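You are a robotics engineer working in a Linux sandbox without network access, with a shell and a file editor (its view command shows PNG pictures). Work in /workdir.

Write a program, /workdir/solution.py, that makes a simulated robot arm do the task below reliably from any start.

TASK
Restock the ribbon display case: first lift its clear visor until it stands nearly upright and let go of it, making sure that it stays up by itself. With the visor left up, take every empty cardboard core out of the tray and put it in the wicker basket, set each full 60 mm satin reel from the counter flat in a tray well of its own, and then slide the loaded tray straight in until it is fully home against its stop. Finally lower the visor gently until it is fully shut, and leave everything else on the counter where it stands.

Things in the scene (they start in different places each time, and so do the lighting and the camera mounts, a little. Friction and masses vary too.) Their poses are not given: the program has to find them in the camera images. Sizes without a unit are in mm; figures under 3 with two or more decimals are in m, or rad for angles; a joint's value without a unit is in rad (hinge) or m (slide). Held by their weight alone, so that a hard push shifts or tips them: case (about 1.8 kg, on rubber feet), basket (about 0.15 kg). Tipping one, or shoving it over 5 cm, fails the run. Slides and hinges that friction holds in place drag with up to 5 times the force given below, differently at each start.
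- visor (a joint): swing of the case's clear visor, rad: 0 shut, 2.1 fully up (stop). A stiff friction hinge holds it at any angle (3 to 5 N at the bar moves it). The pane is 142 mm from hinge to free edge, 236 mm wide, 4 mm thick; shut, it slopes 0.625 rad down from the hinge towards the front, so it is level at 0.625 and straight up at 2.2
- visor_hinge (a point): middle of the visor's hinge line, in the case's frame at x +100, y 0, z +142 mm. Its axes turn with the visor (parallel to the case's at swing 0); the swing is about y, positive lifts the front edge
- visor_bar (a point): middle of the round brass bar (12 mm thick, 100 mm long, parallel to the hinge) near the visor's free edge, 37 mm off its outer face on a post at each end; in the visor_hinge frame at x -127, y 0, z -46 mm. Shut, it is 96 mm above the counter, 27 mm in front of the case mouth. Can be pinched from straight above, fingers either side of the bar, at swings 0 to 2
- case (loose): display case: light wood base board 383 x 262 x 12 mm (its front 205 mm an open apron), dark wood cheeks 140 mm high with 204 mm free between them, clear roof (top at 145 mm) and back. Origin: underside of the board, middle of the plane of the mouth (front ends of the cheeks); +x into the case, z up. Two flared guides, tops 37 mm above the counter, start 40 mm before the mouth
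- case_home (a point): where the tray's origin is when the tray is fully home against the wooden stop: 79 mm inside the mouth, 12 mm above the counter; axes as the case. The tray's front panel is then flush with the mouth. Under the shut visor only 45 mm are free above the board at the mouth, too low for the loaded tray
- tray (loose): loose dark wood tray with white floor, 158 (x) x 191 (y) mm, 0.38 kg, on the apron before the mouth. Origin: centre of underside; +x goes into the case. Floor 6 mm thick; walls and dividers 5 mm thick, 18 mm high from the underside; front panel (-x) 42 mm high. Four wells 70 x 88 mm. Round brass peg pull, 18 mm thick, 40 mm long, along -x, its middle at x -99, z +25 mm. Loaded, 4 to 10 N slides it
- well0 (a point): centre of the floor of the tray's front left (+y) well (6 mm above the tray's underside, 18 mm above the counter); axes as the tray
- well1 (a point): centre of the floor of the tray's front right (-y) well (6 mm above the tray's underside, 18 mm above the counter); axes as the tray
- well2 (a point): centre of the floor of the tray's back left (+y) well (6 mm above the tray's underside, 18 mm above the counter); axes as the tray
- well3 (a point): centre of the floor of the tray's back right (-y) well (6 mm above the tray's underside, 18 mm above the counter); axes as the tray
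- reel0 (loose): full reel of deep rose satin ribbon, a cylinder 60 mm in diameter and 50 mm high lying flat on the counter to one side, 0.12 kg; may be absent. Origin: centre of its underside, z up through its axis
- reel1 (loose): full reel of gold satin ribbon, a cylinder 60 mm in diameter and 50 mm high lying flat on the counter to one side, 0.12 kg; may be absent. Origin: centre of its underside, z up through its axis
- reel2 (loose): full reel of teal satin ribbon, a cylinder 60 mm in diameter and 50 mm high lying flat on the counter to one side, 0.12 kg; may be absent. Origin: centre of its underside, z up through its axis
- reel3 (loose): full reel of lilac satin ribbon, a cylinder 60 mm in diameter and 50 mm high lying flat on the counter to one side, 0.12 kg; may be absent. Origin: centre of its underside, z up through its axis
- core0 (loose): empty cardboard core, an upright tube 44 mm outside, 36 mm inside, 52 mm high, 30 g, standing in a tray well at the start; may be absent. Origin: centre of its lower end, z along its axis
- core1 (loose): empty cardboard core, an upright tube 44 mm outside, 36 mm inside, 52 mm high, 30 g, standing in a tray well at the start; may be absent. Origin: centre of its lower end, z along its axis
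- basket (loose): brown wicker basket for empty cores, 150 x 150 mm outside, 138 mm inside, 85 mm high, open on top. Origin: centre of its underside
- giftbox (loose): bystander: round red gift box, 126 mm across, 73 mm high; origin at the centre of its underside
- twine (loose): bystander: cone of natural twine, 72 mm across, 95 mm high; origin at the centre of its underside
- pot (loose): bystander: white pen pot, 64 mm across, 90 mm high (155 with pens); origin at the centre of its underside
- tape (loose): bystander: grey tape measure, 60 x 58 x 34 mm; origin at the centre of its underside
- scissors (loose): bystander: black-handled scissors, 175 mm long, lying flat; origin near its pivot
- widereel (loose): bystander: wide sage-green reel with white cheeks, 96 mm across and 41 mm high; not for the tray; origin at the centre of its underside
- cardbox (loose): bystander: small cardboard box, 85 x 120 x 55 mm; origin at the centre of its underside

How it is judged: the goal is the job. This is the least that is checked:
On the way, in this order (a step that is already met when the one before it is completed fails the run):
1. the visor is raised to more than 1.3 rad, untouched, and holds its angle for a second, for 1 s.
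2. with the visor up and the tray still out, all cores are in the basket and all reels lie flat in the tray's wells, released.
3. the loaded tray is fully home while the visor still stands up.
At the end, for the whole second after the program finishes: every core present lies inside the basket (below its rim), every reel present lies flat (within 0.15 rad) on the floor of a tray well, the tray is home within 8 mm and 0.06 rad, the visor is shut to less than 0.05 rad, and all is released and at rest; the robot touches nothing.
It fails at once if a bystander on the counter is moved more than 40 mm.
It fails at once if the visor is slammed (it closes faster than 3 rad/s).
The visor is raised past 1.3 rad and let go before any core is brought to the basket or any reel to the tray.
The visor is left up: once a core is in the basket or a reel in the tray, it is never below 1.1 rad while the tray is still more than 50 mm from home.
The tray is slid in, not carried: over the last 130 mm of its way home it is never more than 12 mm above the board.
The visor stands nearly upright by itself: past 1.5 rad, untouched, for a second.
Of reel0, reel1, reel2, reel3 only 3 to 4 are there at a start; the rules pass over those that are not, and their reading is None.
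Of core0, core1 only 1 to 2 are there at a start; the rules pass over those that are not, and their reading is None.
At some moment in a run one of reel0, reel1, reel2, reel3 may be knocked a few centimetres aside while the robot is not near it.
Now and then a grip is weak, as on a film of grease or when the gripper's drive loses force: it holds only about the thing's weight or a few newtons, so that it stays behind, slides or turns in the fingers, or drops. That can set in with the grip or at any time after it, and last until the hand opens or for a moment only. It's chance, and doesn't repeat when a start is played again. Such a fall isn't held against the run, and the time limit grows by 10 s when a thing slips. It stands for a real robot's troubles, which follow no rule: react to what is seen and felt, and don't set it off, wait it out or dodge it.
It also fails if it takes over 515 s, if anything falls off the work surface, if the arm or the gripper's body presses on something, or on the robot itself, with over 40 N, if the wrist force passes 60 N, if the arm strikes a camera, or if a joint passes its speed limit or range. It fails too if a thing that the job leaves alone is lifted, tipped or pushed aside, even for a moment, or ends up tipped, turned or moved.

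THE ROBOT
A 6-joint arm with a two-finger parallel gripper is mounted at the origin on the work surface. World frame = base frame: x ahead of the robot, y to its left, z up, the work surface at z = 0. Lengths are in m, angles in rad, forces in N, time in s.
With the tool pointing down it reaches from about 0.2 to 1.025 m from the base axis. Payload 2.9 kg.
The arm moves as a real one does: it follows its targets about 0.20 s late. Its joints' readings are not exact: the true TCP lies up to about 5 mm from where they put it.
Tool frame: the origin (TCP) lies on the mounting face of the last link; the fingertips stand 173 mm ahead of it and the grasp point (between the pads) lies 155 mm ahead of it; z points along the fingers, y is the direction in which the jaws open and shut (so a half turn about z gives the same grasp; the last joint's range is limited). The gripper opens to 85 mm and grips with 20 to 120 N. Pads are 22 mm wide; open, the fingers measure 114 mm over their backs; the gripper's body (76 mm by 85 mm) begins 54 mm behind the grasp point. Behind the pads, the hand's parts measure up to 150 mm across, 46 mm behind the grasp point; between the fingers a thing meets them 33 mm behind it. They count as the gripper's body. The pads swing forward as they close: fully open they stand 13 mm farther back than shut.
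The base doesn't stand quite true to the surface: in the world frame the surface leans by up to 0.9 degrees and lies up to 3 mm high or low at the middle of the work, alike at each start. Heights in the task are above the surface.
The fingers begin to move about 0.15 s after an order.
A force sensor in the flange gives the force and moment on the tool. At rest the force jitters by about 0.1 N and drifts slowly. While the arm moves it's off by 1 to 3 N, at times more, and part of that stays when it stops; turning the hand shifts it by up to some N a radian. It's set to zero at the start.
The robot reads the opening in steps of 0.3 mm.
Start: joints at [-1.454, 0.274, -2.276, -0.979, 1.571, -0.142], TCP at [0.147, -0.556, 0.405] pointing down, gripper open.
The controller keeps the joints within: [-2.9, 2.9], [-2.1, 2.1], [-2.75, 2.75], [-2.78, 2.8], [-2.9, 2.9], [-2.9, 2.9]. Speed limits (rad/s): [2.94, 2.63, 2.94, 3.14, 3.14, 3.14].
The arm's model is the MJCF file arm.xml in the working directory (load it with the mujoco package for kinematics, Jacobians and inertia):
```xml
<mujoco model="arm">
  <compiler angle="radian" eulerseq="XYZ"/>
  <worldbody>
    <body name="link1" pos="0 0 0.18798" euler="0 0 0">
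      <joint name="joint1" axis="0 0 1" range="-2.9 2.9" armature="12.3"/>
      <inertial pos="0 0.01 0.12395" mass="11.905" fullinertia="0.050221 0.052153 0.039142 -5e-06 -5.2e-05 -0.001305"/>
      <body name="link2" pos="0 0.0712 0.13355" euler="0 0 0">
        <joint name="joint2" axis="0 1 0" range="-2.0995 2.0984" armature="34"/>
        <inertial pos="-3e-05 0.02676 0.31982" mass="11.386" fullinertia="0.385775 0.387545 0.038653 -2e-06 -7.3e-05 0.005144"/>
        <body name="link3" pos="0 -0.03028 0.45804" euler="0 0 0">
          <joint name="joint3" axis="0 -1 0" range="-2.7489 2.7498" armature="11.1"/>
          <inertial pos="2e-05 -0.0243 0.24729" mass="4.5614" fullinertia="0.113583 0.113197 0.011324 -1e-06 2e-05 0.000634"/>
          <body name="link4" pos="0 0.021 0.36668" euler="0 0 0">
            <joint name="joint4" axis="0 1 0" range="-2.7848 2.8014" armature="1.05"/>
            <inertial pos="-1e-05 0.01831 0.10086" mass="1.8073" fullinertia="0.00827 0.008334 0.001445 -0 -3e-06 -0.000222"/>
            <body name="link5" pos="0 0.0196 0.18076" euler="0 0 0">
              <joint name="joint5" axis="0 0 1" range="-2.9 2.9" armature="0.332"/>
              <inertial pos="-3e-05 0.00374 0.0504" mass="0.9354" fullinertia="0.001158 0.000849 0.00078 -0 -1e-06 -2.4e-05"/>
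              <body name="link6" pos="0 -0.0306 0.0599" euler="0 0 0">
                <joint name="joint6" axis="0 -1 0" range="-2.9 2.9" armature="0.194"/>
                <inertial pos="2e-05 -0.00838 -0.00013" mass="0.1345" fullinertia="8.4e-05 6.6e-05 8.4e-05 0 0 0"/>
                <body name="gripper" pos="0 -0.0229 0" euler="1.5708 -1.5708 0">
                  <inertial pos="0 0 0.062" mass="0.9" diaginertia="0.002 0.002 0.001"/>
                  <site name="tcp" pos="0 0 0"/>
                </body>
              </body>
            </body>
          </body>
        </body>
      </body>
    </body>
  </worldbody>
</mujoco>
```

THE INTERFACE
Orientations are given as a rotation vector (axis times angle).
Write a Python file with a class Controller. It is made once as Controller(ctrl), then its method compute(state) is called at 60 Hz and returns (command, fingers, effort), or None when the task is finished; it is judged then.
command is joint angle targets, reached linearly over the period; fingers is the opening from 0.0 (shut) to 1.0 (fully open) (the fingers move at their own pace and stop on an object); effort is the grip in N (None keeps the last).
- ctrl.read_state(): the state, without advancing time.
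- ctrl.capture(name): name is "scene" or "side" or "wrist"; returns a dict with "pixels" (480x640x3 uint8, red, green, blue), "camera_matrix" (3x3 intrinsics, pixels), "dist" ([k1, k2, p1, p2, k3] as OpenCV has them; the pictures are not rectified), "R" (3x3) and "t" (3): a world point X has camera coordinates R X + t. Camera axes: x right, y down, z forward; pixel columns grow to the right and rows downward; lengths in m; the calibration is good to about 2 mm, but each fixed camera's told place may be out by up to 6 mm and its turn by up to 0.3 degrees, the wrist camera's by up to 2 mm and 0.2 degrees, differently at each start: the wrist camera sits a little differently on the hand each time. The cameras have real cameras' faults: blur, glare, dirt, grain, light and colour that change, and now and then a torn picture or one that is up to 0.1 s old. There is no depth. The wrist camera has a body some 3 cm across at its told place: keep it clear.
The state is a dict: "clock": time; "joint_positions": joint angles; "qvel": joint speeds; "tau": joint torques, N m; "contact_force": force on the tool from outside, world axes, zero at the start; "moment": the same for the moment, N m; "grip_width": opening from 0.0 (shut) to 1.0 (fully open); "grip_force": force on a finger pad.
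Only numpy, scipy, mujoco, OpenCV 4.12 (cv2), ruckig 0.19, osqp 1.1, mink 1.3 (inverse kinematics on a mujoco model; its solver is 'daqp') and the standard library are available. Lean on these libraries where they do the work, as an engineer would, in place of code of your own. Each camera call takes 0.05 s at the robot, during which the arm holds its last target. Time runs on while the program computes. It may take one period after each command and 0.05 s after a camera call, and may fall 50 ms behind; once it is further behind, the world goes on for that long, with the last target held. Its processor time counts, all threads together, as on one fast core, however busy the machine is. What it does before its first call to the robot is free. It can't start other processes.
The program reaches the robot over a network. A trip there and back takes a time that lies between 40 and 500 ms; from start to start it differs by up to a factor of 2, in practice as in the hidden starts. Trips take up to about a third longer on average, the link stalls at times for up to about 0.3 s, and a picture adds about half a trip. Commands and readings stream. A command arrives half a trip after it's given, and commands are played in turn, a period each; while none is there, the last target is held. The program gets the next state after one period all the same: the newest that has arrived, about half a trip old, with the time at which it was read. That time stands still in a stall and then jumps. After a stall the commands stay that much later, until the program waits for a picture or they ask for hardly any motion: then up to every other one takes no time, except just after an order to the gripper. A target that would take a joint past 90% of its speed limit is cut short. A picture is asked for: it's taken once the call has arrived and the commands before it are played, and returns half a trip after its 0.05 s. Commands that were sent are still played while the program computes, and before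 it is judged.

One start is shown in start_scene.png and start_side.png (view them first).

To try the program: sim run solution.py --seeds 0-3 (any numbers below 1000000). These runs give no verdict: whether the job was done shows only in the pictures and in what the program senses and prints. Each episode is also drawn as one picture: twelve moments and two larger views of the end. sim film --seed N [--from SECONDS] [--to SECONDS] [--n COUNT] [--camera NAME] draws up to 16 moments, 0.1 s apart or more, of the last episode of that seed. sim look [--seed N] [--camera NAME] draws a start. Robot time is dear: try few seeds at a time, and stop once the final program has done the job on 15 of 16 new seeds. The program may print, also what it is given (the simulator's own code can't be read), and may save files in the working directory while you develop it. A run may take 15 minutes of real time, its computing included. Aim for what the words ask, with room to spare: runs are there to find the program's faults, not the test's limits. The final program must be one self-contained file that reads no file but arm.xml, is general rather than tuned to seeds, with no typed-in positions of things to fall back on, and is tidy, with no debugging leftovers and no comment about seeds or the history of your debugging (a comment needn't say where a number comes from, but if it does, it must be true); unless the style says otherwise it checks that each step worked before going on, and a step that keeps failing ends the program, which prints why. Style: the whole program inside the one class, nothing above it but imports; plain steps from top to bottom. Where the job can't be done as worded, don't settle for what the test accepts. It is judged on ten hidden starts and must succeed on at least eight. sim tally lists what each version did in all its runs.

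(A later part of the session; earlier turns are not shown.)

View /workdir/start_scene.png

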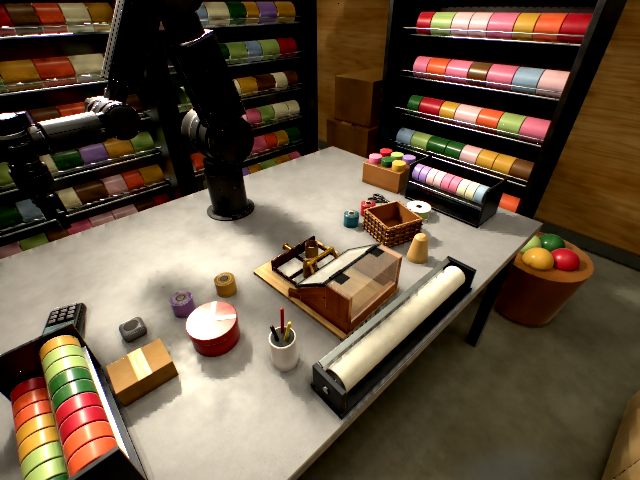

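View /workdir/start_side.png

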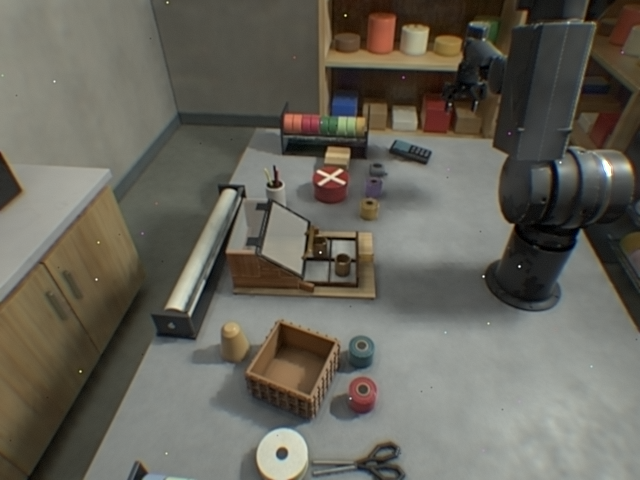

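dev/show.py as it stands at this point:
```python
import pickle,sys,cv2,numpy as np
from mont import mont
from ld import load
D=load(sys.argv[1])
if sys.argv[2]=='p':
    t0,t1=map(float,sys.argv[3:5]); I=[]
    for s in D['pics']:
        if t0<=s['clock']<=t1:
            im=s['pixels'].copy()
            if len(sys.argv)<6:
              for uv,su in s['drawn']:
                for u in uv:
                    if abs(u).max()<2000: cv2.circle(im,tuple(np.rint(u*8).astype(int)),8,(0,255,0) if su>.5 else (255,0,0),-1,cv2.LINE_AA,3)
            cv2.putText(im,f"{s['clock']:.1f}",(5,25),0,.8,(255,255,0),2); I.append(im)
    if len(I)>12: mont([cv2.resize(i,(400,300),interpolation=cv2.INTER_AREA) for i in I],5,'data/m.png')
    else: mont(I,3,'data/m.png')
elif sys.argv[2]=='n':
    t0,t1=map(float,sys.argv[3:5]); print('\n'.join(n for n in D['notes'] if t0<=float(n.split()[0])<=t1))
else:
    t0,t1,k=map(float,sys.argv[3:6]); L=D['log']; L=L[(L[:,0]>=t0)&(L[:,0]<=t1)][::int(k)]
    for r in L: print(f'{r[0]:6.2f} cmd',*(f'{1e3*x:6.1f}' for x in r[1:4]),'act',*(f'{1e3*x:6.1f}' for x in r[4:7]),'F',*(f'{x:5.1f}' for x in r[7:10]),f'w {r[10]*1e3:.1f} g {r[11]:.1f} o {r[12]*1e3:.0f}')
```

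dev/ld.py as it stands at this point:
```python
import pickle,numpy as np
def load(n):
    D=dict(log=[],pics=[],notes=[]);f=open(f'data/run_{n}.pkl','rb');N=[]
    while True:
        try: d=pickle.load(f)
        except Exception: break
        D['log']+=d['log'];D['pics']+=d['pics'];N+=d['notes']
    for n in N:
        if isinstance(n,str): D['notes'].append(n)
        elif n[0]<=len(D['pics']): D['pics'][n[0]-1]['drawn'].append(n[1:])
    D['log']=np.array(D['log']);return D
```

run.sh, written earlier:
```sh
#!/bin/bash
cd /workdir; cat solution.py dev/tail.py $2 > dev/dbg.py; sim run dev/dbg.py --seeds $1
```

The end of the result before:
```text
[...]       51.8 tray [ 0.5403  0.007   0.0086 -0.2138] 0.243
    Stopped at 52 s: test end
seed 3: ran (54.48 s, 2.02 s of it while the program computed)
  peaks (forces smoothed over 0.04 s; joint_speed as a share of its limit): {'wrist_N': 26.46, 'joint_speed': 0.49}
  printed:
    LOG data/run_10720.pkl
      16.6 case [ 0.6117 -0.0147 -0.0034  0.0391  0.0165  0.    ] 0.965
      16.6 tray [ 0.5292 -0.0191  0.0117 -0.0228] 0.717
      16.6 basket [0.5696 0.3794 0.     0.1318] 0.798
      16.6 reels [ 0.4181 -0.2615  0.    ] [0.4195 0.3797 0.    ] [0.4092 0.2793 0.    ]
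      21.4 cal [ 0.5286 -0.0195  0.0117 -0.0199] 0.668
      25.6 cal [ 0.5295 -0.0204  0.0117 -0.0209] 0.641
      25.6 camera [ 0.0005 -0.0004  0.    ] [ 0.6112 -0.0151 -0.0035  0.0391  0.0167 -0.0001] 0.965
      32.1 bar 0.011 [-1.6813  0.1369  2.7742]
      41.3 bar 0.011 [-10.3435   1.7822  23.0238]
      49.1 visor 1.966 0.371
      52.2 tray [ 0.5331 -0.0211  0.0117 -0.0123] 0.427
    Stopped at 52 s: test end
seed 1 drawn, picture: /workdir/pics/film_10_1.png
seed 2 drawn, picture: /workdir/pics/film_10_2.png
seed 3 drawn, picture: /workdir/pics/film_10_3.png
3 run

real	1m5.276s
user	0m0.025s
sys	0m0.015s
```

```bash
cd /workdir; python dev/show.py 10718 l 27 44 12; python dev/show.py 10718 p 0 60
```

View /workdir/data/m.png

```text
 27.00 cmd  592.4   -7.2  152.3 act  567.3    1.2  212.1 F  -2.0  -0.0  -0.9 w 27.9 g 0.0 o 28
 27.20 cmd  592.4   -7.2  152.3 act  580.4   -0.7  168.3 F   0.2  -1.2  -1.6 w 27.9 g 0.0 o 28
 27.40 cmd  592.4   -7.2  152.3 act  587.9   -3.2  153.6 F  -1.1  -0.8  -0.0 w 27.9 g 0.0 o 28
 27.60 cmd  592.4   -7.2  152.3 act  591.9   -6.1  154.6 F  -0.9  -1.2   0.1 w 27.9 g 0.0 o 28
 27.80 cmd  592.4   -7.2  152.3 act  592.2   -7.0  153.2 F  -0.5  -0.9   0.1 w 27.9 g 0.0 o 28
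 28.00 cmd  592.4   -7.2  148.9 act  592.3   -7.2  152.5 F  -0.5  -0.6   0.1 w 27.9 g 0.0 o 28
 28.20 cmd  592.4   -7.2  140.9 act  592.4   -7.2  152.4 F  -0.7  -0.8   0.3 w 27.9 g 0.0 o 28
 28.40 cmd  592.4   -7.2  132.9 act  592.4   -7.2  152.3 F  -0.6  -0.5  -0.1 w 27.9 g 0.0 o 28
 28.60 cmd  592.4   -7.2  124.9 act  593.0   -7.3  151.6 F  -0.5  -0.8   0.4 w 27.9 g 0.0 o 28
 28.80 cmd  592.4   -7.2  116.9 act  593.7   -7.4  144.9 F  -0.2  -1.1   0.7 w 27.9 g 0.0 o 28
 29.00 cmd  592.4   -7.2  108.9 act  594.5   -7.5  137.2 F  -0.4  -1.0   0.4 w 27.9 g 0.0 o 28
 29.20 cmd  592.4   -7.2  100.9 act  594.2   -7.5  129.2 F  -0.8  -1.5   0.9 w 27.9 g 0.0 o 28
 29.40 cmd  592.4   -7.2   94.4 act  592.8   -7.2  120.4 F  -0.5  -0.9   0.5 w 27.9 g 0.0 o 28
 29.60 cmd  592.4   -7.2   94.3 act  592.7   -7.2  112.4 F  -0.7  -1.2   0.5 w 27.9 g 0.0 o 28
 29.80 cmd  592.4   -7.2   94.3 act  592.5   -7.2  104.3 F  -0.8  -1.2   0.3 w 27.9 g 0.0 o 28
 30.00 cmd  592.4   -7.2   94.3 act  591.9   -7.1   96.3 F  -0.9  -1.4   0.4 w 27.9 g 0.0 o 28
 30.20 cmd  592.4   -7.2   94.3 act  591.7   -7.1   94.0 F  -0.4  -0.9   0.3 w 27.9 g 0.0 o 28
 30.40 cmd  592.4   -7.2   94.3 act  591.9   -7.1   94.2 F  -0.4  -1.1   0.1 w 27.9 g 0.0 o 0
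 30.59 cmd  592.4   -7.2   94.3 act  591.9   -7.1   94.2 F  -0.7  -0.9   0.4 w 27.9 g 0.0 o 0
 30.80 cmd  592.4   -7.2   94.3 act  591.9   -7.1   94.2 F  -0.6  -0.9   0.3 w 27.9 g 0.0 o 0
 31.00 cmd  592.4   -7.2   94.3 act  592.0   -7.1   94.4 F  -4.8  -1.9   4.2 w 11.0 g 27.0 o 0
 31.20 cmd  592.4   -7.2   94.3 act  592.1   -7.1   94.4 F  -6.0  -1.3   2.6 w 11.0 g 26.8 o 0
 31.40 cmd  592.0   -7.1   95.7 act  592.1   -7.1   94.4 F  -5.8  -1.1   2.3 w 11.0 g 26.8 o 0
 31.60 cmd  589.7   -6.8  103.3 act  592.1   -7.1   94.4 F  -5.8  -1.4   2.6 w 11.0 g 26.8 o 0
 31.80 cmd  587.8   -6.5  111.0 act  592.1   -7.1   94.4 F  -5.8  -1.3   2.6 w 11.0 g 26.8 o 0
 32.00 cmd  586.4   -6.3  118.9 act  592.1   -7.1   94.4 F  -6.1  -1.4   2.8 w 11.0 g 26.8 o 0
 32.20 cmd  585.5   -6.1  126.9 act  591.5   -7.1   95.4 F   5.3  -1.6  -8.1 w 11.0 g 26.0 o 0
 32.40 cmd  585.0   -6.0  134.9 act  588.6   -6.5  105.4 F   0.6  -0.1 -10.9 w 11.0 g 25.5 o 0
 32.60 cmd  585.0   -6.0  142.9 act  586.7   -6.2  114.9 F  -3.8   1.4 -11.5 w 11.0 g 25.2 o 0
 32.80 cmd  585.5   -6.0  150.9 act  585.7   -6.1  123.2 F  -4.2   0.6 -11.0 w 11.0 g 25.1 o 0
 33.00 cmd  586.5   -6.1  158.8 act  585.2   -6.0  131.4 F  -3.9   1.1 -10.7 w 11.0 g 24.9 o 0
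 33.20 cmd  587.9   -6.3  166.7 act  584.8   -5.9  139.4 F   3.4   0.7 -11.2 w 10.7 g 24.8 o 0
 33.39 cmd  589.7   -6.5  174.5 act  583.5   -5.7  146.1 F   4.1  -1.3 -11.3 w 10.7 g 24.7 o 0
 33.60 cmd  592.0   -6.8  182.1 act  583.5   -5.7  153.7 F  -6.1   0.6  -9.9 w 10.7 g 24.6 o 0
 33.80 cmd  594.8   -7.2  189.6 act  586.4   -6.2  162.7 F  -5.4   0.2  -9.5 w 10.7 g 24.5 o 0
 34.00 cmd  598.0   -7.6  196.9 act  588.6   -6.5  170.9 F  -5.9   0.3 -10.2 w 10.7 g 24.4 o 0
 34.20 cmd  601.6   -8.1  204.1 act  590.8   -6.8  178.6 F  -5.4   0.9  -9.9 w 10.7 g 24.3 o 0
 34.40 cmd  605.7   -8.7  210.9 act  593.3   -7.2  186.2 F  -5.3   1.3  -9.7 w 10.7 g 24.3 o 0
 34.60 cmd  610.1   -9.3  217.6 act  596.3   -7.7  193.6 F  -5.7   1.2  -9.6 w 10.7 g 24.3 o 0
 34.80 cmd  614.9   -9.9  223.9 act  599.7   -8.2  200.8 F  -5.2   0.4  -9.2 w 10.7 g 24.4 o 0
 35.00 cmd  620.1  -10.6  230.0 act  603.5   -8.8  207.8 F  -7.7   1.0  -8.2 w 10.7 g 24.4 o 0
 35.20 cmd  625.6  -11.4  235.7 act  607.8   -9.4  214.6 F  -6.9   1.1  -8.6 w 10.7 g 24.3 o 0
 35.40 cmd  631.5  -12.2  241.1 act  612.4  -10.1  221.1 F  -6.6   0.8  -8.7 w 10.7 g 24.3 o 0
 35.60 cmd  637.6  -13.0  246.2 act  617.4  -10.9  227.2 F  -5.9   0.0  -9.2 w 10.7 g 24.3 o 0
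 35.80 cmd  644.1  -13.9  250.9 act  622.7  -11.7  233.1 F  -5.6   0.4  -8.9 w 10.7 g 24.3 o 0
 36.00 cmd  650.8  -14.8  255.1 act  628.4  -12.5  238.7 F  -6.0   0.5  -8.5 w 10.7 g 24.3 o 0
 36.20 cmd  657.7  -15.8  259.0 act  634.4  -13.4  243.9 F  -6.6   0.4  -8.7 w 10.7 g 24.4 o 0
 36.40 cmd  664.9  -16.8  262.4 act  640.7  -14.4  248.8 F  -6.8  -0.0  -9.8 w 10.7 g 24.4 o 0
 36.60 cmd  672.2  -17.8  265.4 act  647.5  -15.4  254.5 F  -4.0   0.4 -12.5 w 10.7 g 24.4 o 0
 36.80 cmd  679.7  -18.8  268.0 act  654.7  -16.5  260.7 F  -0.1  -0.8 -19.9 w 10.7 g 24.4 o 0
 37.00 cmd  687.4  -19.9  270.1 act  662.2  -17.7  264.3 F  -8.4   0.8  -6.3 w 10.7 g 25.5 o 0
 37.20 cmd  695.1  -21.0  271.8 act  669.0  -18.3  265.1 F  -3.6  -1.7 -16.6 w 10.7 g 24.6 o 0
 37.40 cmd  703.0  -22.1  272.9 act  676.4  -18.5  267.0 F  -2.8  -0.3 -18.3 w 10.7 g 24.3 o 0
 37.60 cmd  710.9  -23.2  273.7 act  683.9  -19.3  269.0 F  -1.5  -1.3 -19.3 w 10.7 g 24.3 o 0
 37.80 cmd  718.8  -24.3  273.9 act  692.4  -20.5  272.1 F  -9.6  -0.6  -3.5 w 10.7 g 25.8 o 0
 38.00 cmd  724.6  -25.1  273.8 act  701.2  -21.7  275.5 F -16.3  -0.5  12.6 w 10.7 g 27.2 o 0
 38.20 cmd  724.6  -25.1  273.8 act  709.9  -23.0  278.0 F -18.4   0.0  22.1 w 10.7 g 28.2 o 0
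 38.40 cmd  724.6  -25.1  273.8 act  718.4  -24.2  279.4 F -15.9  -1.0  22.0 w 10.7 g 28.5 o 0
 38.60 cmd  724.6  -25.1  273.8 act  726.1  -25.3  280.3 F -14.8  -0.3  29.3 w 10.7 g 29.2 o 0
 38.80 cmd  724.6  -25.1  273.8 act  728.3  -25.6  280.4 F -13.8  -0.5  28.4 w 10.7 g 29.2 o 0
 39.00 cmd  724.6  -25.1  273.8 act  728.4  -25.7  280.4 F -13.6  -0.8  26.4 w 10.7 g 29.0 o 0
 39.20 cmd  724.6  -25.1  273.8 act  728.5  -25.7  280.4 F -13.5  -0.8  26.4 w 10.7 g 29.0 o 0
 39.40 cmd  724.6  -25.1  273.8 act  728.5  -25.7  280.4 F -13.8  -0.8  26.3 w 10.7 g 29.0 o 0
 39.60 cmd  724.6  -25.1  273.8 act  728.5  -25.7  280.4 F -13.6  -0.7  26.6 w 10.7 g 29.0 o 0
 39.79 cmd  724.6  -25.1  273.8 act  728.5  -25.7  280.4 F -13.3  -0.8  26.2 w 10.7 g 29.0 o 0
 40.00 cmd  724.6  -25.1  273.8 act  728.5  -25.7  280.4 F -13.4  -0.9  26.2 w 10.7 g 29.0 o 0
 40.20 cmd  724.6  -25.1  273.8 act  728.5  -25.7  280.4 F -13.7  -1.0  26.3 w 10.7 g 29.0 o 0
 40.40 cmd  724.6  -25.1  273.8 act  728.5  -25.7  280.4 F -13.1  -0.9  26.3 w 10.7 g 29.0 o 0
 40.60 cmd  724.6  -25.1  273.8 act  728.5  -25.7  280.4 F -13.5  -0.7  26.2 w 10.7 g 29.0 o 28
 40.80 cmd  724.6  -25.1  273.8 act  728.5  -25.7  280.4 F -13.4  -0.7  26.2 w 10.7 g 29.0 o 28
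 41.00 cmd  724.6  -25.1  273.8 act  728.5  -25.7  280.4 F -13.4  -0.9  26.4 w 10.7 g 29.0 o 28
 41.20 cmd  724.6  -25.1  273.8 act  728.3  -25.6  280.0 F  -0.9  -0.6   0.0 w 13.2 g 0.0 o 28
 41.40 cmd  724.6  -25.1  273.8 act  727.5  -25.5  277.4 F  -0.7  -0.7   0.2 w 27.9 g 0.0 o 28
 41.60 cmd  724.6  -25.1  273.8 act  727.3  -25.5  276.9 F  -0.5  -0.7   0.1 w 27.9 g 0.0 o 28
 41.80 cmd  724.6  -25.1  279.6 act  725.5  -25.2  274.8 F  -0.8  -0.9  -0.4 w 27.9 g 0.0 o 28
 42.00 cmd  724.6  -25.1  299.2 act  724.9  -25.1  274.2 F  -0.8  -0.9   0.2 w 27.9 g 0.0 o 28
 42.20 cmd  724.6  -25.1  319.2 act  724.7  -25.1  274.0 F  -0.5  -0.9   0.1 w 27.9 g 0.0 o 28
 42.40 cmd  724.6  -25.1  338.6 act  723.1  -24.9  272.1 F   0.0  -1.3   0.7 w 27.9 g 0.0 o 28
 42.60 cmd  724.6  -25.1  343.8 act  721.0  -24.5  280.6 F  -0.4  -1.2  -1.5 w 27.9 g 0.0 o 28
 42.80 cmd  724.6  -25.1  353.4 act  724.6  -25.1  310.5 F  -0.7  -0.4  -0.2 w 27.9 g 0.0 o 28
 43.00 cmd  724.6  -25.1  384.1 act  724.5  -24.8  330.2 F  -0.7  -1.2  -0.3 w 27.9 g 0.0 o 28
 43.20 cmd  724.6  -25.1  399.7 act  725.1  -24.6  343.0 F  -0.7  -1.0   0.1 w 27.9 g 0.0 o 28
 43.40 cmd  723.4  -24.9  400.1 act  723.6  -24.6  345.5 F  -0.2  -0.8  -1.0 w 27.9 g 0.0 o 28
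 43.60 cmd  710.2  -23.0  401.5 act  724.5  -24.8  370.2 F  -0.8  -1.2  -0.4 w 27.9 g 0.0 o 28
 43.80 cmd  683.0  -19.1  404.3 act  725.6  -24.9  396.4 F  -0.0  -0.3   0.4 w 27.9 g 0.0 o 28
 44.00 cmd  653.2  -14.9  407.4 act  724.6  -24.8  399.6 F  -0.5  -1.4  -0.9 w 27.9 g 0.0 o 28
```

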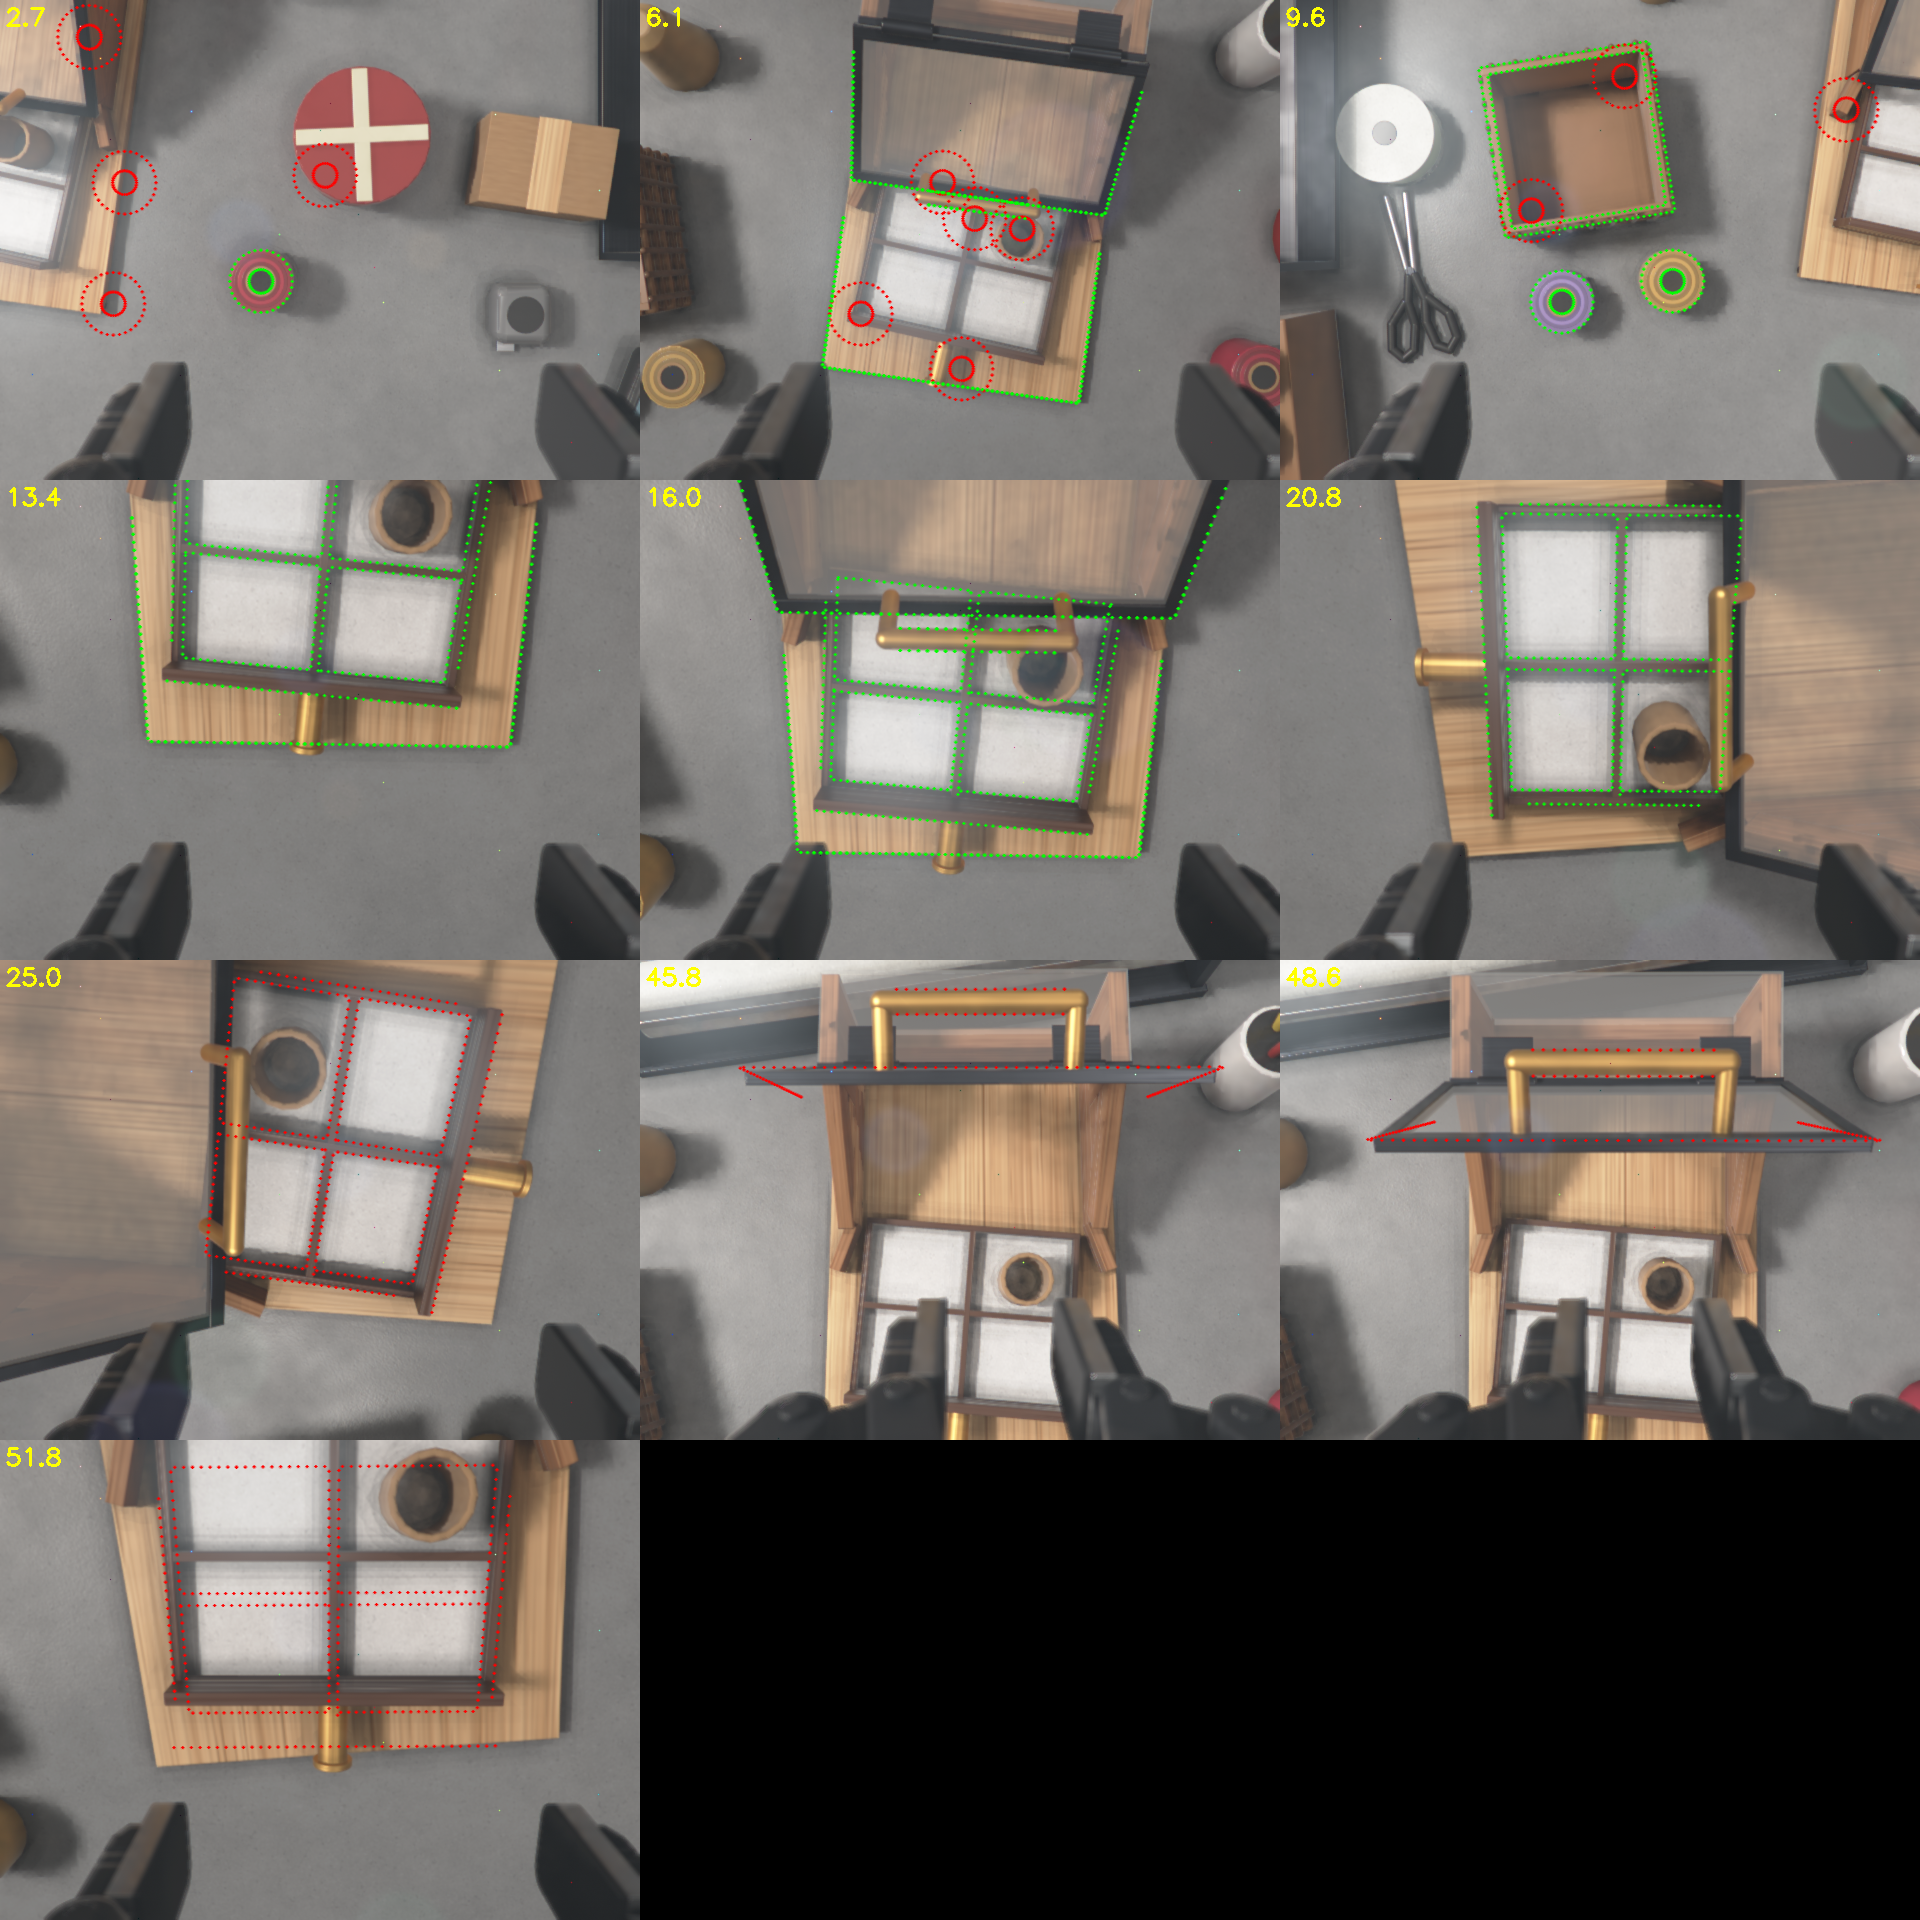

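```bash
cd /workdir; cat > dev/x1.py <<'E'
    def job(s):
        s.arm.update(np.array(s.state["joint_positions"]))
        s.point, s.turn = s.hand_pose(s.arm)
        sh=yield from s.look_from([.52,0,.48], s.facing(0.0, 0.3))
        yield from s.find_case([0,sh])
        lead=lambda sw: -0.2+0.0*sw if sw<0.7 else -0.2+1.08*(sw-0.7)
        turn=lambda sw: s.facing(s.case[3],-lead(sw))*Rotation.from_euler('z',np.pi/2)
        bar=s.bar_at(0); s.opening=.028
        yield from s.move(bar+.06*s.UP,turn(0)); yield from s.settle()
        rest=s.force(20)
        yield from s.move(bar,turn(0),.04); yield from s.settle()
        yield from s.grip(50)
        hinge=s.at(s.case,s.HINGE)
        for k,sw in enumerate(np.arange(0,1.9,0.15/60)):
            s.aim(s.bar_at(sw),turn(sw))
            if k%40==0:
                p=s.within(s.case,s.sensed_point())-s.HINGE; a=np.arctan2(p[2],-p[0]); f=(s.force(10)-rest)@s.rotation(s.case)
                print(f'sw {a+.347:.2f} r {np.hypot(p[0],p[2])*1e3:.1f} T {-(f[0]*np.sin(a)+f[2]*np.cos(a)):.1f} P {-(f[0]*np.cos(a)-f[2]*np.sin(a)):.1f} M {s.state["moment"][1]:.2f} w {s.width()*1e3:.1f}')
            yield
        yield from s.settle(); print('end',s.force(10)-rest)
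        yield from s.release(.028); print('free',s.force(10)-rest)
        yield from s.move(s.point-s.turn.apply([0,0,.06]),s.turn,.1)
        yield from s.move(np.r_[s.point[:2],.4],s.turn)
        yield from s.measure_visor()
        s.opening=.085
        sh=yield from s.look_from(s.at(s.case, [-.12, 0, 0.30]), s.facing(s.case[3]))
        _,g=s.search(sh,s.board_edges,s.case[2],s.case,.04,s.case[3]+np.arange(-.1,.1,.01))[0]
        print('moved',s.fit([sh],lambda p:s.placed(s.board_edges,p),np.r_[g,s.case[4:]],[.01,.01,0,.05,0,0])[0]-s.case)
E
for n in 10716 10720; do python dev/show.py $n l 31 41 30; done; time dev/run.sh 1-4 dev/x1.py
```

```text
 31.00 cmd  601.2   30.2   94.4 act  600.7   30.4   94.4 F  -0.0   0.4   0.1 w 27.9 g 0.0 o 0
 31.50 cmd  601.2   30.2   94.5 act  600.9   30.4   94.6 F  -2.9   0.4   3.3 w 10.7 g 27.2 o 0
 32.00 cmd  596.5   29.4  111.9 act  600.9   30.4   94.3 F   2.0   0.8  17.5 w 10.7 g 28.4 o 0
 32.50 cmd  594.0   29.0  131.7 act  599.3   30.3   97.9 F  -0.8  -2.4 -11.0 w 10.7 g 26.0 o 0
 33.00 cmd  594.5   29.0  151.7 act  594.7   30.5  123.1 F  -5.3  -3.8 -10.9 w 10.7 g 25.4 o 0
 33.49 cmd  597.8   29.6  171.4 act  593.1   30.3  142.7 F   3.8   2.5 -11.6 w 10.7 g 25.0 o 0
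 34.00 cmd  603.9   30.6  190.4 act  593.0   29.9  161.3 F  -6.1   0.3 -10.2 w 10.7 g 24.8 o 0
 34.50 cmd  612.8   32.1  208.2 act  598.5   29.5  180.8 F  -3.5   4.0 -10.6 w 10.7 g 24.3 o 0
 35.00 cmd  624.2   34.1  224.6 act  606.3   28.8  199.0 F  -4.2   3.4 -10.2 w 10.7 g 24.3 o 0
 35.50 cmd  637.8   36.4  239.0 act  616.6   29.6  215.9 F  -7.4  -0.7  -7.9 w 10.7 g 24.3 o 0
 36.00 cmd  653.3   39.1  251.3 act  629.4   31.5  231.2 F  -8.9  -1.2  -6.8 w 10.7 g 24.4 o 0
 36.50 cmd  670.5   42.0  261.1 act  644.2   33.9  244.4 F  -6.9  -1.2  -8.9 w 10.7 g 24.3 o 0
 37.00 cmd  688.9   45.2  268.2 act  661.5   37.3  259.1 F  -0.2  -1.9 -19.1 w 10.7 g 24.4 o 0
 37.50 cmd  708.2   48.5  272.5 act  681.6   43.2  268.1 F -13.2  -1.2   1.7 w 10.7 g 26.3 o 0
 38.00 cmd  727.8   51.9  273.8 act  702.1   46.6  276.7 F -19.4   0.3  21.8 w 10.7 g 27.9 o 0
 38.50 cmd  732.9   52.8  273.7 act  722.1   50.0  280.3 F -14.8   0.3  23.9 w 10.7 g 28.3 o 0
 38.99 cmd  732.9   52.8  273.7 act  735.6   52.3  280.8 F -11.3   0.4  21.9 w 10.7 g 28.4 o 0
 39.50 cmd  732.9   52.8  273.7 act  735.7   52.4  280.8 F -11.7   0.4  20.9 w 10.7 g 28.4 o 0
 40.00 cmd  732.9   52.8  273.7 act  735.7   52.4  280.8 F -11.5   0.8  20.9 w 10.7 g 28.4 o 0
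 40.50 cmd  732.9   52.8  273.7 act  735.7   52.3  280.8 F -11.3   0.5  21.1 w 10.7 g 28.4 o 0
 41.00 cmd  732.9   52.8  273.7 act  735.7   52.4  280.8 F -11.3   0.7  21.0 w 10.7 g 28.4 o 28
 31.00 cmd  585.9  -16.1   94.9 act  585.3  -16.1   94.8 F   0.5  -0.4   0.1 w 27.9 g 0.0 o 0
 31.51 cmd  585.9  -16.1   94.9 act  585.4  -16.1   94.9 F   0.3  -0.6   0.1 w 27.9 g 0.0 o 0
 32.00 cmd  585.9  -16.1   94.9 act  585.6  -16.2   95.1 F  -1.4  -0.5   2.4 w 10.7 g 27.0 o 0
 32.50 cmd  582.0  -16.3  108.5 act  585.6  -16.2   94.8 F   3.4  -0.6  16.6 w 10.7 g 28.3 o 0
 33.00 cmd  579.0  -16.4  128.2 act  584.8  -16.1   95.6 F   5.9  -2.5  -6.6 w 10.7 g 26.3 o 0
 33.50 cmd  578.9  -16.4  148.2 act  580.0  -15.3  119.6 F  -5.0  -2.3 -10.7 w 10.7 g 25.5 o 0
 34.00 cmd  581.8  -16.3  168.0 act  578.4  -15.0  139.8 F   5.2  -3.6 -10.5 w 10.7 g 25.1 o 0
 34.50 cmd  587.5  -16.0  187.2 act  576.8  -14.3  157.7 F  -5.4   1.4  -9.9 w 10.7 g 24.9 o 0
 35.00 cmd  596.0  -15.7  205.2 act  582.5  -15.2  177.8 F  -3.6   3.9  -9.8 w 10.7 g 24.4 o 0
 35.50 cmd  607.1  -15.3  221.9 act  589.8  -16.5  196.3 F  -4.1   3.6  -9.6 w 10.7 g 24.3 o 0
 36.00 cmd  620.5  -14.7  236.7 act  599.8  -18.1  213.4 F  -3.2   4.3  -9.5 w 10.7 g 24.3 o 0
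 36.50 cmd  636.0  -14.1  249.4 act  612.2  -18.0  229.0 F  -6.7  -0.5  -7.3 w 10.7 g 24.3 o 0
 37.00 cmd  653.1  -13.5  259.6 act  626.9  -17.6  242.6 F  -8.1  -0.9  -5.9 w 10.7 g 24.4 o 0
 37.50 cmd  671.6  -12.7  267.2 act  643.7  -17.0  256.0 F  -3.5   0.2  -9.8 w 10.7 g 24.3 o 0
 38.00 cmd  691.0  -12.0  272.0 act  664.1  -13.5  267.0 F  -7.0  -1.6  -7.3 w 10.7 g 25.4 o 0
 38.50 cmd  710.9  -11.2  273.9 act  684.1  -12.7  275.0 F -15.0   0.1  12.3 w 10.7 g 26.9 o 0
 39.00 cmd  720.1  -10.8  273.7 act  704.9  -11.9  280.1 F -13.8   0.6  21.8 w 10.7 g 28.0 o 0
 39.50 cmd  720.1  -10.8  273.7 act  722.4  -11.3  281.2 F  -9.9   1.9  23.1 w 10.7 g 28.5 o 0
 40.00 cmd  720.1  -10.8  273.7 act  722.9  -11.2  281.3 F -10.3   1.5  22.5 w 10.7 g 28.4 o 0
 40.51 cmd  720.1  -10.8  273.7 act  722.9  -11.2  281.3 F -10.1   1.0  22.7 w 10.7 g 28.4 o 0
 41.00 cmd  720.1  -10.8  273.7 act  722.9  -11.2  281.3 F -10.0   1.2  22.7 w 10.7 g 28.4 o 0
seed 1: ran (46.69 s, 0.7 s of it while the program computed)
  peaks (forces smoothed over 0.04 s; joint_speed as a share of its limit): {'wrist_N': 31.99, 'joint_speed': 0.73}
  printed:
    LOG data/run_13849.pkl
       9.8 case [ 0.6258  0.0363 -0.0036  0.1713  0.0122  0.0022] 0.885
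       9.8 tray [0.5466 0.021  0.009  0.1564] 0.600
    sw 0.00 r 134.5 T -6.5 P 6.9 M 1.55 w 10.0
    sw 0.00 r 134.5 T -6.5 P 6.9 M 1.53 w 10.0
    sw 0.08 r 134.8 T 12.1 P 2.7 M 0.69 w 10.0
    sw 0.19 r 135.1 T 12.9 P 0.7 M 1.04 w 10.0
    sw 0.29 r 135.3 T 13.1 P 4.0 M 1.73 w 10.0
    sw 0.39 r 135.2 T 13.5 P 3.6 M 1.72 w 10.0
    sw 0.49 r 136.4 T 13.2 P -6.3 M 0.46 w 10.0
    sw 0.59 r 135.7 T 12.7 P 0.3 M 1.84 w 10.0
    sw 0.69 r 135.3 T 12.1 P 0.4 M 1.07 w 10.0
    sw 0.79 r 135.1 T 12.5 P -2.0 M 1.28 w 10.0
    sw 0.89 r 135.1 T 12.0 P -6.4 M 0.48 w 10.0
    sw 0.99 r 135.1 T 11.0 P -10.3 M -0.20 w 10.0
    sw 1.10 r 136.1 T 10.4 P -16.2 M -0.87 w 10.0
    sw 1.22 r 139.9 T 11.7 P -18.6 M -0.82 w 10.0
    sw 1.32 r 140.5 T 10.9 P -20.0 M -1.19 w 10.0
    sw 1.42 r 141.0 T 9.7 P -21.1 M -1.65 w 10.0
    sw 1.51 r 141.5 T 7.3 P -22.6 M -2.25 w 10.0
    sw 1.61 r 141.9 T 4.9 P -24.1 M -2.78 w 10.0
    sw 1.71 r 142.4 T 2.3 P -25.0 M -3.32 w 10.0
    end [12.9827 -1.5446 -7.9915]
    free [ 4.0779  0.628  -5.0593]
      41.4 visor 1.997 0.426
    moved [ 0.0268  0.0225  0.     -0.0489  0.      0.    ]
seed 2: ran (46.36 s, 0.61 s of it while the program computed)
  peaks (forces smoothed over 0.04 s; joint_speed as a share of its limit): {'wrist_N': 20.7, 'joint_speed': 0.73}
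  printed:
    LOG data/run_13850.pkl
       9.4 case [ 0.617  -0.0116 -0.004  -0.1389  0.0115 -0.0029] 0.940
       9.4 tray [ 0.5398  0.0051  0.0086 -0.2204] 0.531
    sw 0.00 r 134.4 T -8.1 P 5.3 M 1.26 w 10.0
    sw 0.00 r 134.4 T -8.1 P 5.4 M 1.26 w 10.0
    sw 0.09 r 134.7 T 11.9 P -0.5 M 0.38 w 10.0
    sw 0.20 r 135.1 T 12.6 P -0.9 M 0.58 w 10.0
    sw 0.30 r 135.3 T 12.8 P 2.5 M 1.09 w 10.0
    sw 0.40 r 135.0 T 12.8 P 3.4 M 1.66 w 10.0
    sw 0.49 r 136.2 T 12.1 P -5.8 M 0.30 w 10.0
    sw 0.59 r 135.3 T 12.9 P 1.4 M 1.79 w 10.0
    sw 0.69 r 135.2 T 12.9 P -2.1 M 1.10 w 10.0
    sw 0.80 r 135.1 T 11.8 P -1.5 M 1.20 w 10.0
    sw 0.90 r 135.1 T 11.4 P -5.4 M 0.40 w 10.0
    sw 1.00 r 135.2 T 11.0 P -8.3 M -0.11 w 10.0
    sw 1.10 r 136.1 T 10.6 P -13.9 M -0.93 w 10.0
    sw 1.22 r 139.7 T 13.0 P -16.7 M -0.89 w 10.0
    sw 1.32 r 140.3 T 11.8 P -17.6 M -1.26 w 10.0
    sw 1.41 r 140.8 T 11.0 P -18.9 M -1.74 w 10.0
    sw 1.51 r 141.3 T 9.5 P -20.1 M -2.30 w 10.0
    sw 1.61 r 141.8 T 7.2 P -21.1 M -2.84 w 10.0
    sw 1.71 r 142.3 T 4.8 P -21.9 M -3.35 w 10.0
    end [ 5.1294 -2.4782  5.0999]
    free [-0.0021  0.1526 -2.5159]
      41.0 visor 1.842 0.383
    moved [ 0.0102 -0.0024  0.      0.0108  0.      0.    ]
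seed 3: ran (45.67 s, 0.75 s of it while the program computed)
  peaks (forces smoothed over 0.04 s; joint_speed as a share of its limit): {'wrist_N': 19.79, 'joint_speed': 0.74}
  printed:
    LOG data/run_13853.pkl
       9.6 case [ 0.6117 -0.0147 -0.0034  0.0391  0.0163  0.    ] 0.964
       9.6 tray [ 0.5292 -0.0192  0.0116 -0.0228] 0.714
    sw 0.00 r 134.8 T -5.7 P 3.8 M 1.02 w 10.0
    sw 0.00 r 134.8 T -5.8 P 3.8 M 1.03 w 10.0
    sw 0.08 r 134.9 T 10.3 P 3.3 M 1.22 w 10.0
    sw 0.19 r 135.0 T 11.5 P 1.1 M 0.95 w 10.0
    sw 0.29 r 135.2 T 11.7 P 2.0 M 1.46 w 10.0
    sw 0.39 r 135.1 T 12.2 P 3.5 M 1.84 w 10.0
    sw 0.49 r 136.4 T 11.6 P -6.4 M 0.40 w 10.0
    sw 0.59 r 135.6 T 11.7 P 0.7 M 1.70 w 10.0
    sw 0.69 r 135.2 T 11.3 P -0.7 M 1.06 w 10.0
    sw 0.79 r 134.9 T 10.9 P -3.2 M 1.04 w 10.0
    sw 0.90 r 135.0 T 10.7 P -6.7 M 0.34 w 10.0
    sw 1.00 r 135.1 T 10.2 P -9.1 M -0.22 w 10.0
    sw 1.10 r 136.0 T 10.2 P -13.3 M -0.87 w 10.0
    sw 1.23 r 140.0 T 11.9 P -15.5 M -0.79 w 10.0
    sw 1.32 r 140.6 T 11.4 P -16.7 M -1.17 w 10.0
    sw 1.42 r 141.1 T 10.8 P -17.8 M -1.56 w 10.0
    sw 1.52 r 141.6 T 9.6 P -19.4 M -2.13 w 10.0
    sw 1.61 r 142.1 T 7.5 P -20.1 M -2.66 w 10.0
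    sw 1.71 r 142.6 T 5.8 P -20.5 M -3.17 w 10.0
    end [4.1331 2.1319 8.8927]
    free [-0.4884  0.2863 -1.2643]
      40.4 visor 1.877 0.416
    moved [0.0397 0.0021 0.     0.01   0.     0.    ]
seed 4: ran (43.67 s, 0.76 s of it while the program computed)
  peaks (forces smoothed over 0.04 s; joint_speed as a share of its limit): {'wrist_N': 27.49, 'joint_speed': 0.73}
  printed:
    LOG data/run_13852.pkl
       8.6 case [ 0.6316 -0.0149 -0.0052 -0.1437  0.0119 -0.0034] 0.871
       8.6 tray [ 0.5551 -0.0021  0.0089 -0.2184] 0.683
    sw 0.00 r 134.6 T -0.5 P 2.2 M 0.56 w 10.3
    sw 0.00 r 134.7 T -16.1 P -5.2 M -0.42 w 10.3
    sw 0.11 r 134.9 T 8.7 P -1.8 M 0.24 w 10.0
    sw 0.21 r 135.0 T 8.3 P -0.3 M 0.64 w 10.0
    sw 0.32 r 135.2 T 8.6 P 1.9 M 1.09 w 10.0
    sw 0.42 r 135.4 T 8.7 P 4.6 M 1.65 w 10.0
    sw 0.51 r 136.9 T 8.7 P -7.0 M 0.14 w 10.0
    sw 0.60 r 137.7 T 8.8 P 5.3 M 2.16 w 10.0
    sw 0.68 r 137.5 T 8.2 P 5.0 M 2.03 w 10.0
    sw 0.79 r 137.0 T 7.6 P 5.4 M 1.90 w 10.0
    sw 0.89 r 136.7 T 6.3 P 6.9 M 1.93 w 10.0
    sw 0.99 r 136.2 T 5.8 P 8.2 M 1.88 w 10.0
    sw 1.11 r 138.3 T 5.6 P -11.6 M -0.89 w 10.0
    sw 1.23 r 140.0 T 4.2 P -12.0 M -1.36 w 10.0
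    sw 1.32 r 140.1 T 3.5 P -13.2 M -1.69 w 10.0
    sw 1.42 r 140.3 T 3.1 P -14.0 M -1.97 w 10.0
    sw 1.52 r 140.5 T 2.1 P -13.9 M -2.22 w 10.0
    sw 1.62 r 140.6 T 1.4 P -14.4 M -2.47 w 10.0
    sw 1.71 r 140.9 T 0.6 P -14.7 M -2.74 w 10.0
    end [ 3.7538 -0.4275 18.6724]
    free [ 4.3443 -1.0223  3.873 ]
      38.9 visor 1.942 0.337
    moved [ 0.0173 -0.0083  0.     -0.0058  0.      0.    ]
seed 1 drawn, picture: /workdir/pics/film_14_1.png
seed 2 drawn, picture: /workdir/pics/film_14_2.png
seed 3 drawn, picture: /workdir/pics/film_14_3.png
seed 4 drawn, picture: /workdir/pics/film_14_4.png
4 run

real	0m59.542s
user	0m0.038s
sys	0m0.012s
```

```bash
cd /workdir; cat > dev/t3.py <<'E'
import sys; sys.path.insert(0,'.')
from ld import load
import numpy as np, solution
from scipy.spatial.transform import Rotation
np.set_printoptions(precision=1,suppress=True,linewidth=200)
D=load(13850);L=D['log']
s=solution.Controller(None); s.case=np.array([0.617,-0.0116,-0.004,-0.1389,0.0115,-0.0029])
lead=lambda sw: -0.2+0.0*sw if sw<0.7 else -0.2+1.08*(sw-0.7)
turn=lambda sw: s.facing(s.case[3],-lead(sw))*Rotation.from_euler('z',np.pi/2)
i0=np.where((L[:,12]==0)&(np.r_[np.diff(L[:,3]),0]>1e-4))[0][0]
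s.arm.update(L[i0,13:19]);Q=[]
for sw in np.arange(0,1.9,.15/60): s.aim(s.bar_at(sw),turn(sw));Q.append(s.arm.q.copy())
Q=np.array(Q)
for k in range(0,len(Q),20):
    print(f'{k*.15/60:.2f}',(Q[k]-Q[0])*1e3,(L[i0+k+44,13:19]-Q[k])*1e3,L[i0+k+44,7:10])
E
python dev/t3.py
```

```text
0.00 [0. 0. 0. 0. 0. 0.] [ 0.  -0.5  0.3 -1.3 -0.   0. ] [-8.3  0.2  6.4]
0.05 [ -0.  -19.6  -9.4  10.2   0.   -0. ] [ 0.   8.2  5.5 -2.6  0.   0. ] [ 3.2 -0.6 -8.7]
0.10 [ -0.  -39.9 -17.7  22.2   0.   -0. ] [ 0.  -1.7 -0.2  1.3  0.   0. ] [  3.2   0.2 -11.9]
0.15 [ -0.  -60.8 -24.8  36.    0.   -0. ] [ 0.  -2.8 -0.8  2.1  0.   0.1] [  3.    0.4 -12.1]
0.20 [ -0.  -82.3 -30.7  51.6   0.   -0. ] [ 0.1 -3.  -0.8  2.6  0.1  0.1] [  2.4   2.3 -12.3]
0.25 [   0.  -104.1  -35.3   68.8   -0.     0. ] [ 0.  -3.1 -0.8  2.8  0.1  0. ] [ -0.8   2.8 -11.2]
0.30 [   0.  -126.3  -38.6   87.7   -0.     0. ] [ 0.  -3.2 -0.6  2.9  0.  -0. ] [ -4.    1.5 -12.1]
0.35 [   0.1 -148.7  -40.6  108.1   -0.     0.1] [-0.  -3.2 -0.3  3.   0.  -0. ] [ -4.8   0.7 -11.8]
0.40 [   0.1 -171.1  -41.3  129.8   -0.     0.1] [-0.1 -3.2 -0.   3.3  0.  -0.1] [ -4.7   0.8 -12.4]
0.45 [   0.2 -193.4  -40.7  152.8   -0.     0.2] [-0.1 -3.2 -0.6  3.   0.1 -0.1] [  2.    1.5 -12.6]
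0.50 [   0.2 -215.4  -38.7  176.8   -0.     0.2] [-0.2 -3.2 -2.6  3.4  0.  -0.2] [  2.8  -0.9 -13. ]
0.55 [   0.3 -237.   -35.3  201.7   -0.1    0.3] [ 0.4 -3.  -1.5  4.  -1.  -0.3] [ -5.1  -0.7 -11.8]
0.60 [   0.4 -258.1  -30.7  227.3   -0.1    0.3] [ 0.4 -2.9  0.3  3.7 -1.   1. ] [ -5.2  -0.  -10.7]
0.65 [   0.4 -278.4  -24.8  253.5   -0.1    0.4] [ 0.3 -2.8  0.9  3.6 -0.9  0.9] [ -5.5   0.2 -10.9]
0.70 [   0.5 -297.8  -17.7  280.    -0.1    0.5] [  0.3 -10.    6.3  31.1  -0.9   0.8] [ -4.9   1.4 -11.6]
0.75 [   0.9 -355.6   19.   428.6   -0.8    0.7] [-0.1 -7.3  5.6 20.2 -0.2  0.6] [ -5.2   1.1 -10.5]
0.80 [   1.2 -403.8   61.8  573.5   -1.5    1. ] [-0.4 -6.   6.2 19.1  0.6  0.4] [ -4.3   2.7 -10.6]
0.85 [   1.5 -442.1  109.8  713.8   -2.2    1.3] [-0.7 -4.8  6.8 18.2  1.2  0.1] [ -2.7   2.7 -11. ]
0.90 [   1.9 -470.8  162.3  849.1   -2.8    1.6] [-1.  -3.7  7.3 17.5  1.9 -0.2] [ -1.4   3.3 -12. ]
0.95 [   2.2 -490.5  219.   979.5   -3.4    1.9] [-1.1 -2.6  7.7 16.7  2.4 -0.5] [ -1.1  -0.7 -12.2]
1.00 [   2.5 -501.9  279.3 1105.1   -4.     2.3] [-1.3 -1.7  8.1 16.   3.  -0.9] [  0.1   1.3 -13. ]
1.05 [   2.7 -505.7  342.8 1226.4   -4.6    2.6] [-1.1 -0.8  8.4 15.4  3.  -1.3] [ -0.2  -3.  -14. ]
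1.10 [   3.  -502.5  409.3 1343.8   -5.1    3. ] [-0.6 -3.9  1.4  4.   1.7 -1.7] [  1.3  -1.9 -17.6]
1.15 [   3.3 -493.1  478.7 1457.7   -5.5    3.4] [ -0.4 -11.3  -0.5   1.6   2.1  -2. ] [  0.2  -0.7 -20. ]
1.20 [   3.5 -478.   550.8 1568.8   -6.     3.8] [ -0.5 -10.9  -0.7   1.4   2.5  -1.7] [ -0.8  -1.6 -20.2]
1.25 [   3.8 -457.7  625.7 1677.4   -6.4    4.2] [ -0.5 -10.9  -0.8   1.3   2.1  -1.5] [ -1.   -1.4 -20.5]
1.30 [   4.  -432.6  703.4 1784.    -6.7    4.6] [ -0.5 -10.9  -0.8   1.2   2.5  -1.9] [ -1.4  -1.6 -20.9]
1.35 [   4.2 -403.1  784.1 1889.2   -7.1    5.1] [ -0.4 -10.9  -0.9   1.1   2.7  -2.3] [ -1.4  -0.8 -21.4]
1.40 [   4.4 -369.4  868.  1993.4   -7.4    5.5] [ -0.4 -10.9  -0.8   0.8   2.   -1.3] [ -1.7  -1.3 -20.5]
1.45 [   4.6 -331.6  955.5 2097.1   -7.7    5.9] [ -0.4 -10.9  -0.7   0.6   2.3  -1.7] [ -1.7  -0.7 -21.9]
1.50 [   4.8 -289.8 1047.1 2200.9   -8.     6.3] [ -0.4 -10.9  -0.6   0.4   2.5  -2.2] [ -1.8  -1.3 -21.8]
1.55 [   4.9 -243.8 1143.6 2305.4   -8.2    6.8] [ -0.4 -10.9  -0.5   0.2   2.8  -1.2] [ -1.2  -1.1 -21.5]
1.60 [   5.1 -193.4 1246.1 2411.4   -8.5    7.2] [ -0.4 -10.9  -0.3  -0.    1.8  -1.6] [ -1.7  -0.9 -21.7]
1.65 [   5.3 -138.  1356.2 2520.1   -8.7    7.6] [ -0.4 -10.9  -0.1  -0.2   2.   -2. ] [ -1.   -1.  -21.8]
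1.70 [   5.4  -76.5 1476.5 2633.1   -8.8    8. ] [ -0.4 -10.9   0.2  -0.3   2.2  -2.4] [ -1.3  -0.7 -21.4]
1.75 [   5.5   -7.1 1611.9 2753.    -9.     8.5] [ -0.4 -10.8   0.6  -0.3   2.4  -1.4] [ -1.5  -1.3 -22.3]
1.80 [   5.6   74.5 1771.9 2885.4   -9.1    8.9] [ -0.4 -10.6   1.6   0.2   2.5  -1.9] [ -1.6  -1.1 -21.8]
1.85 [   5.8  180.9 1985.1 3046.2   -9.3    9.3] [-0.4 -9.2  5.8  3.8  2.6 -2.3] [ -2.   -1.1 -21.8]
```

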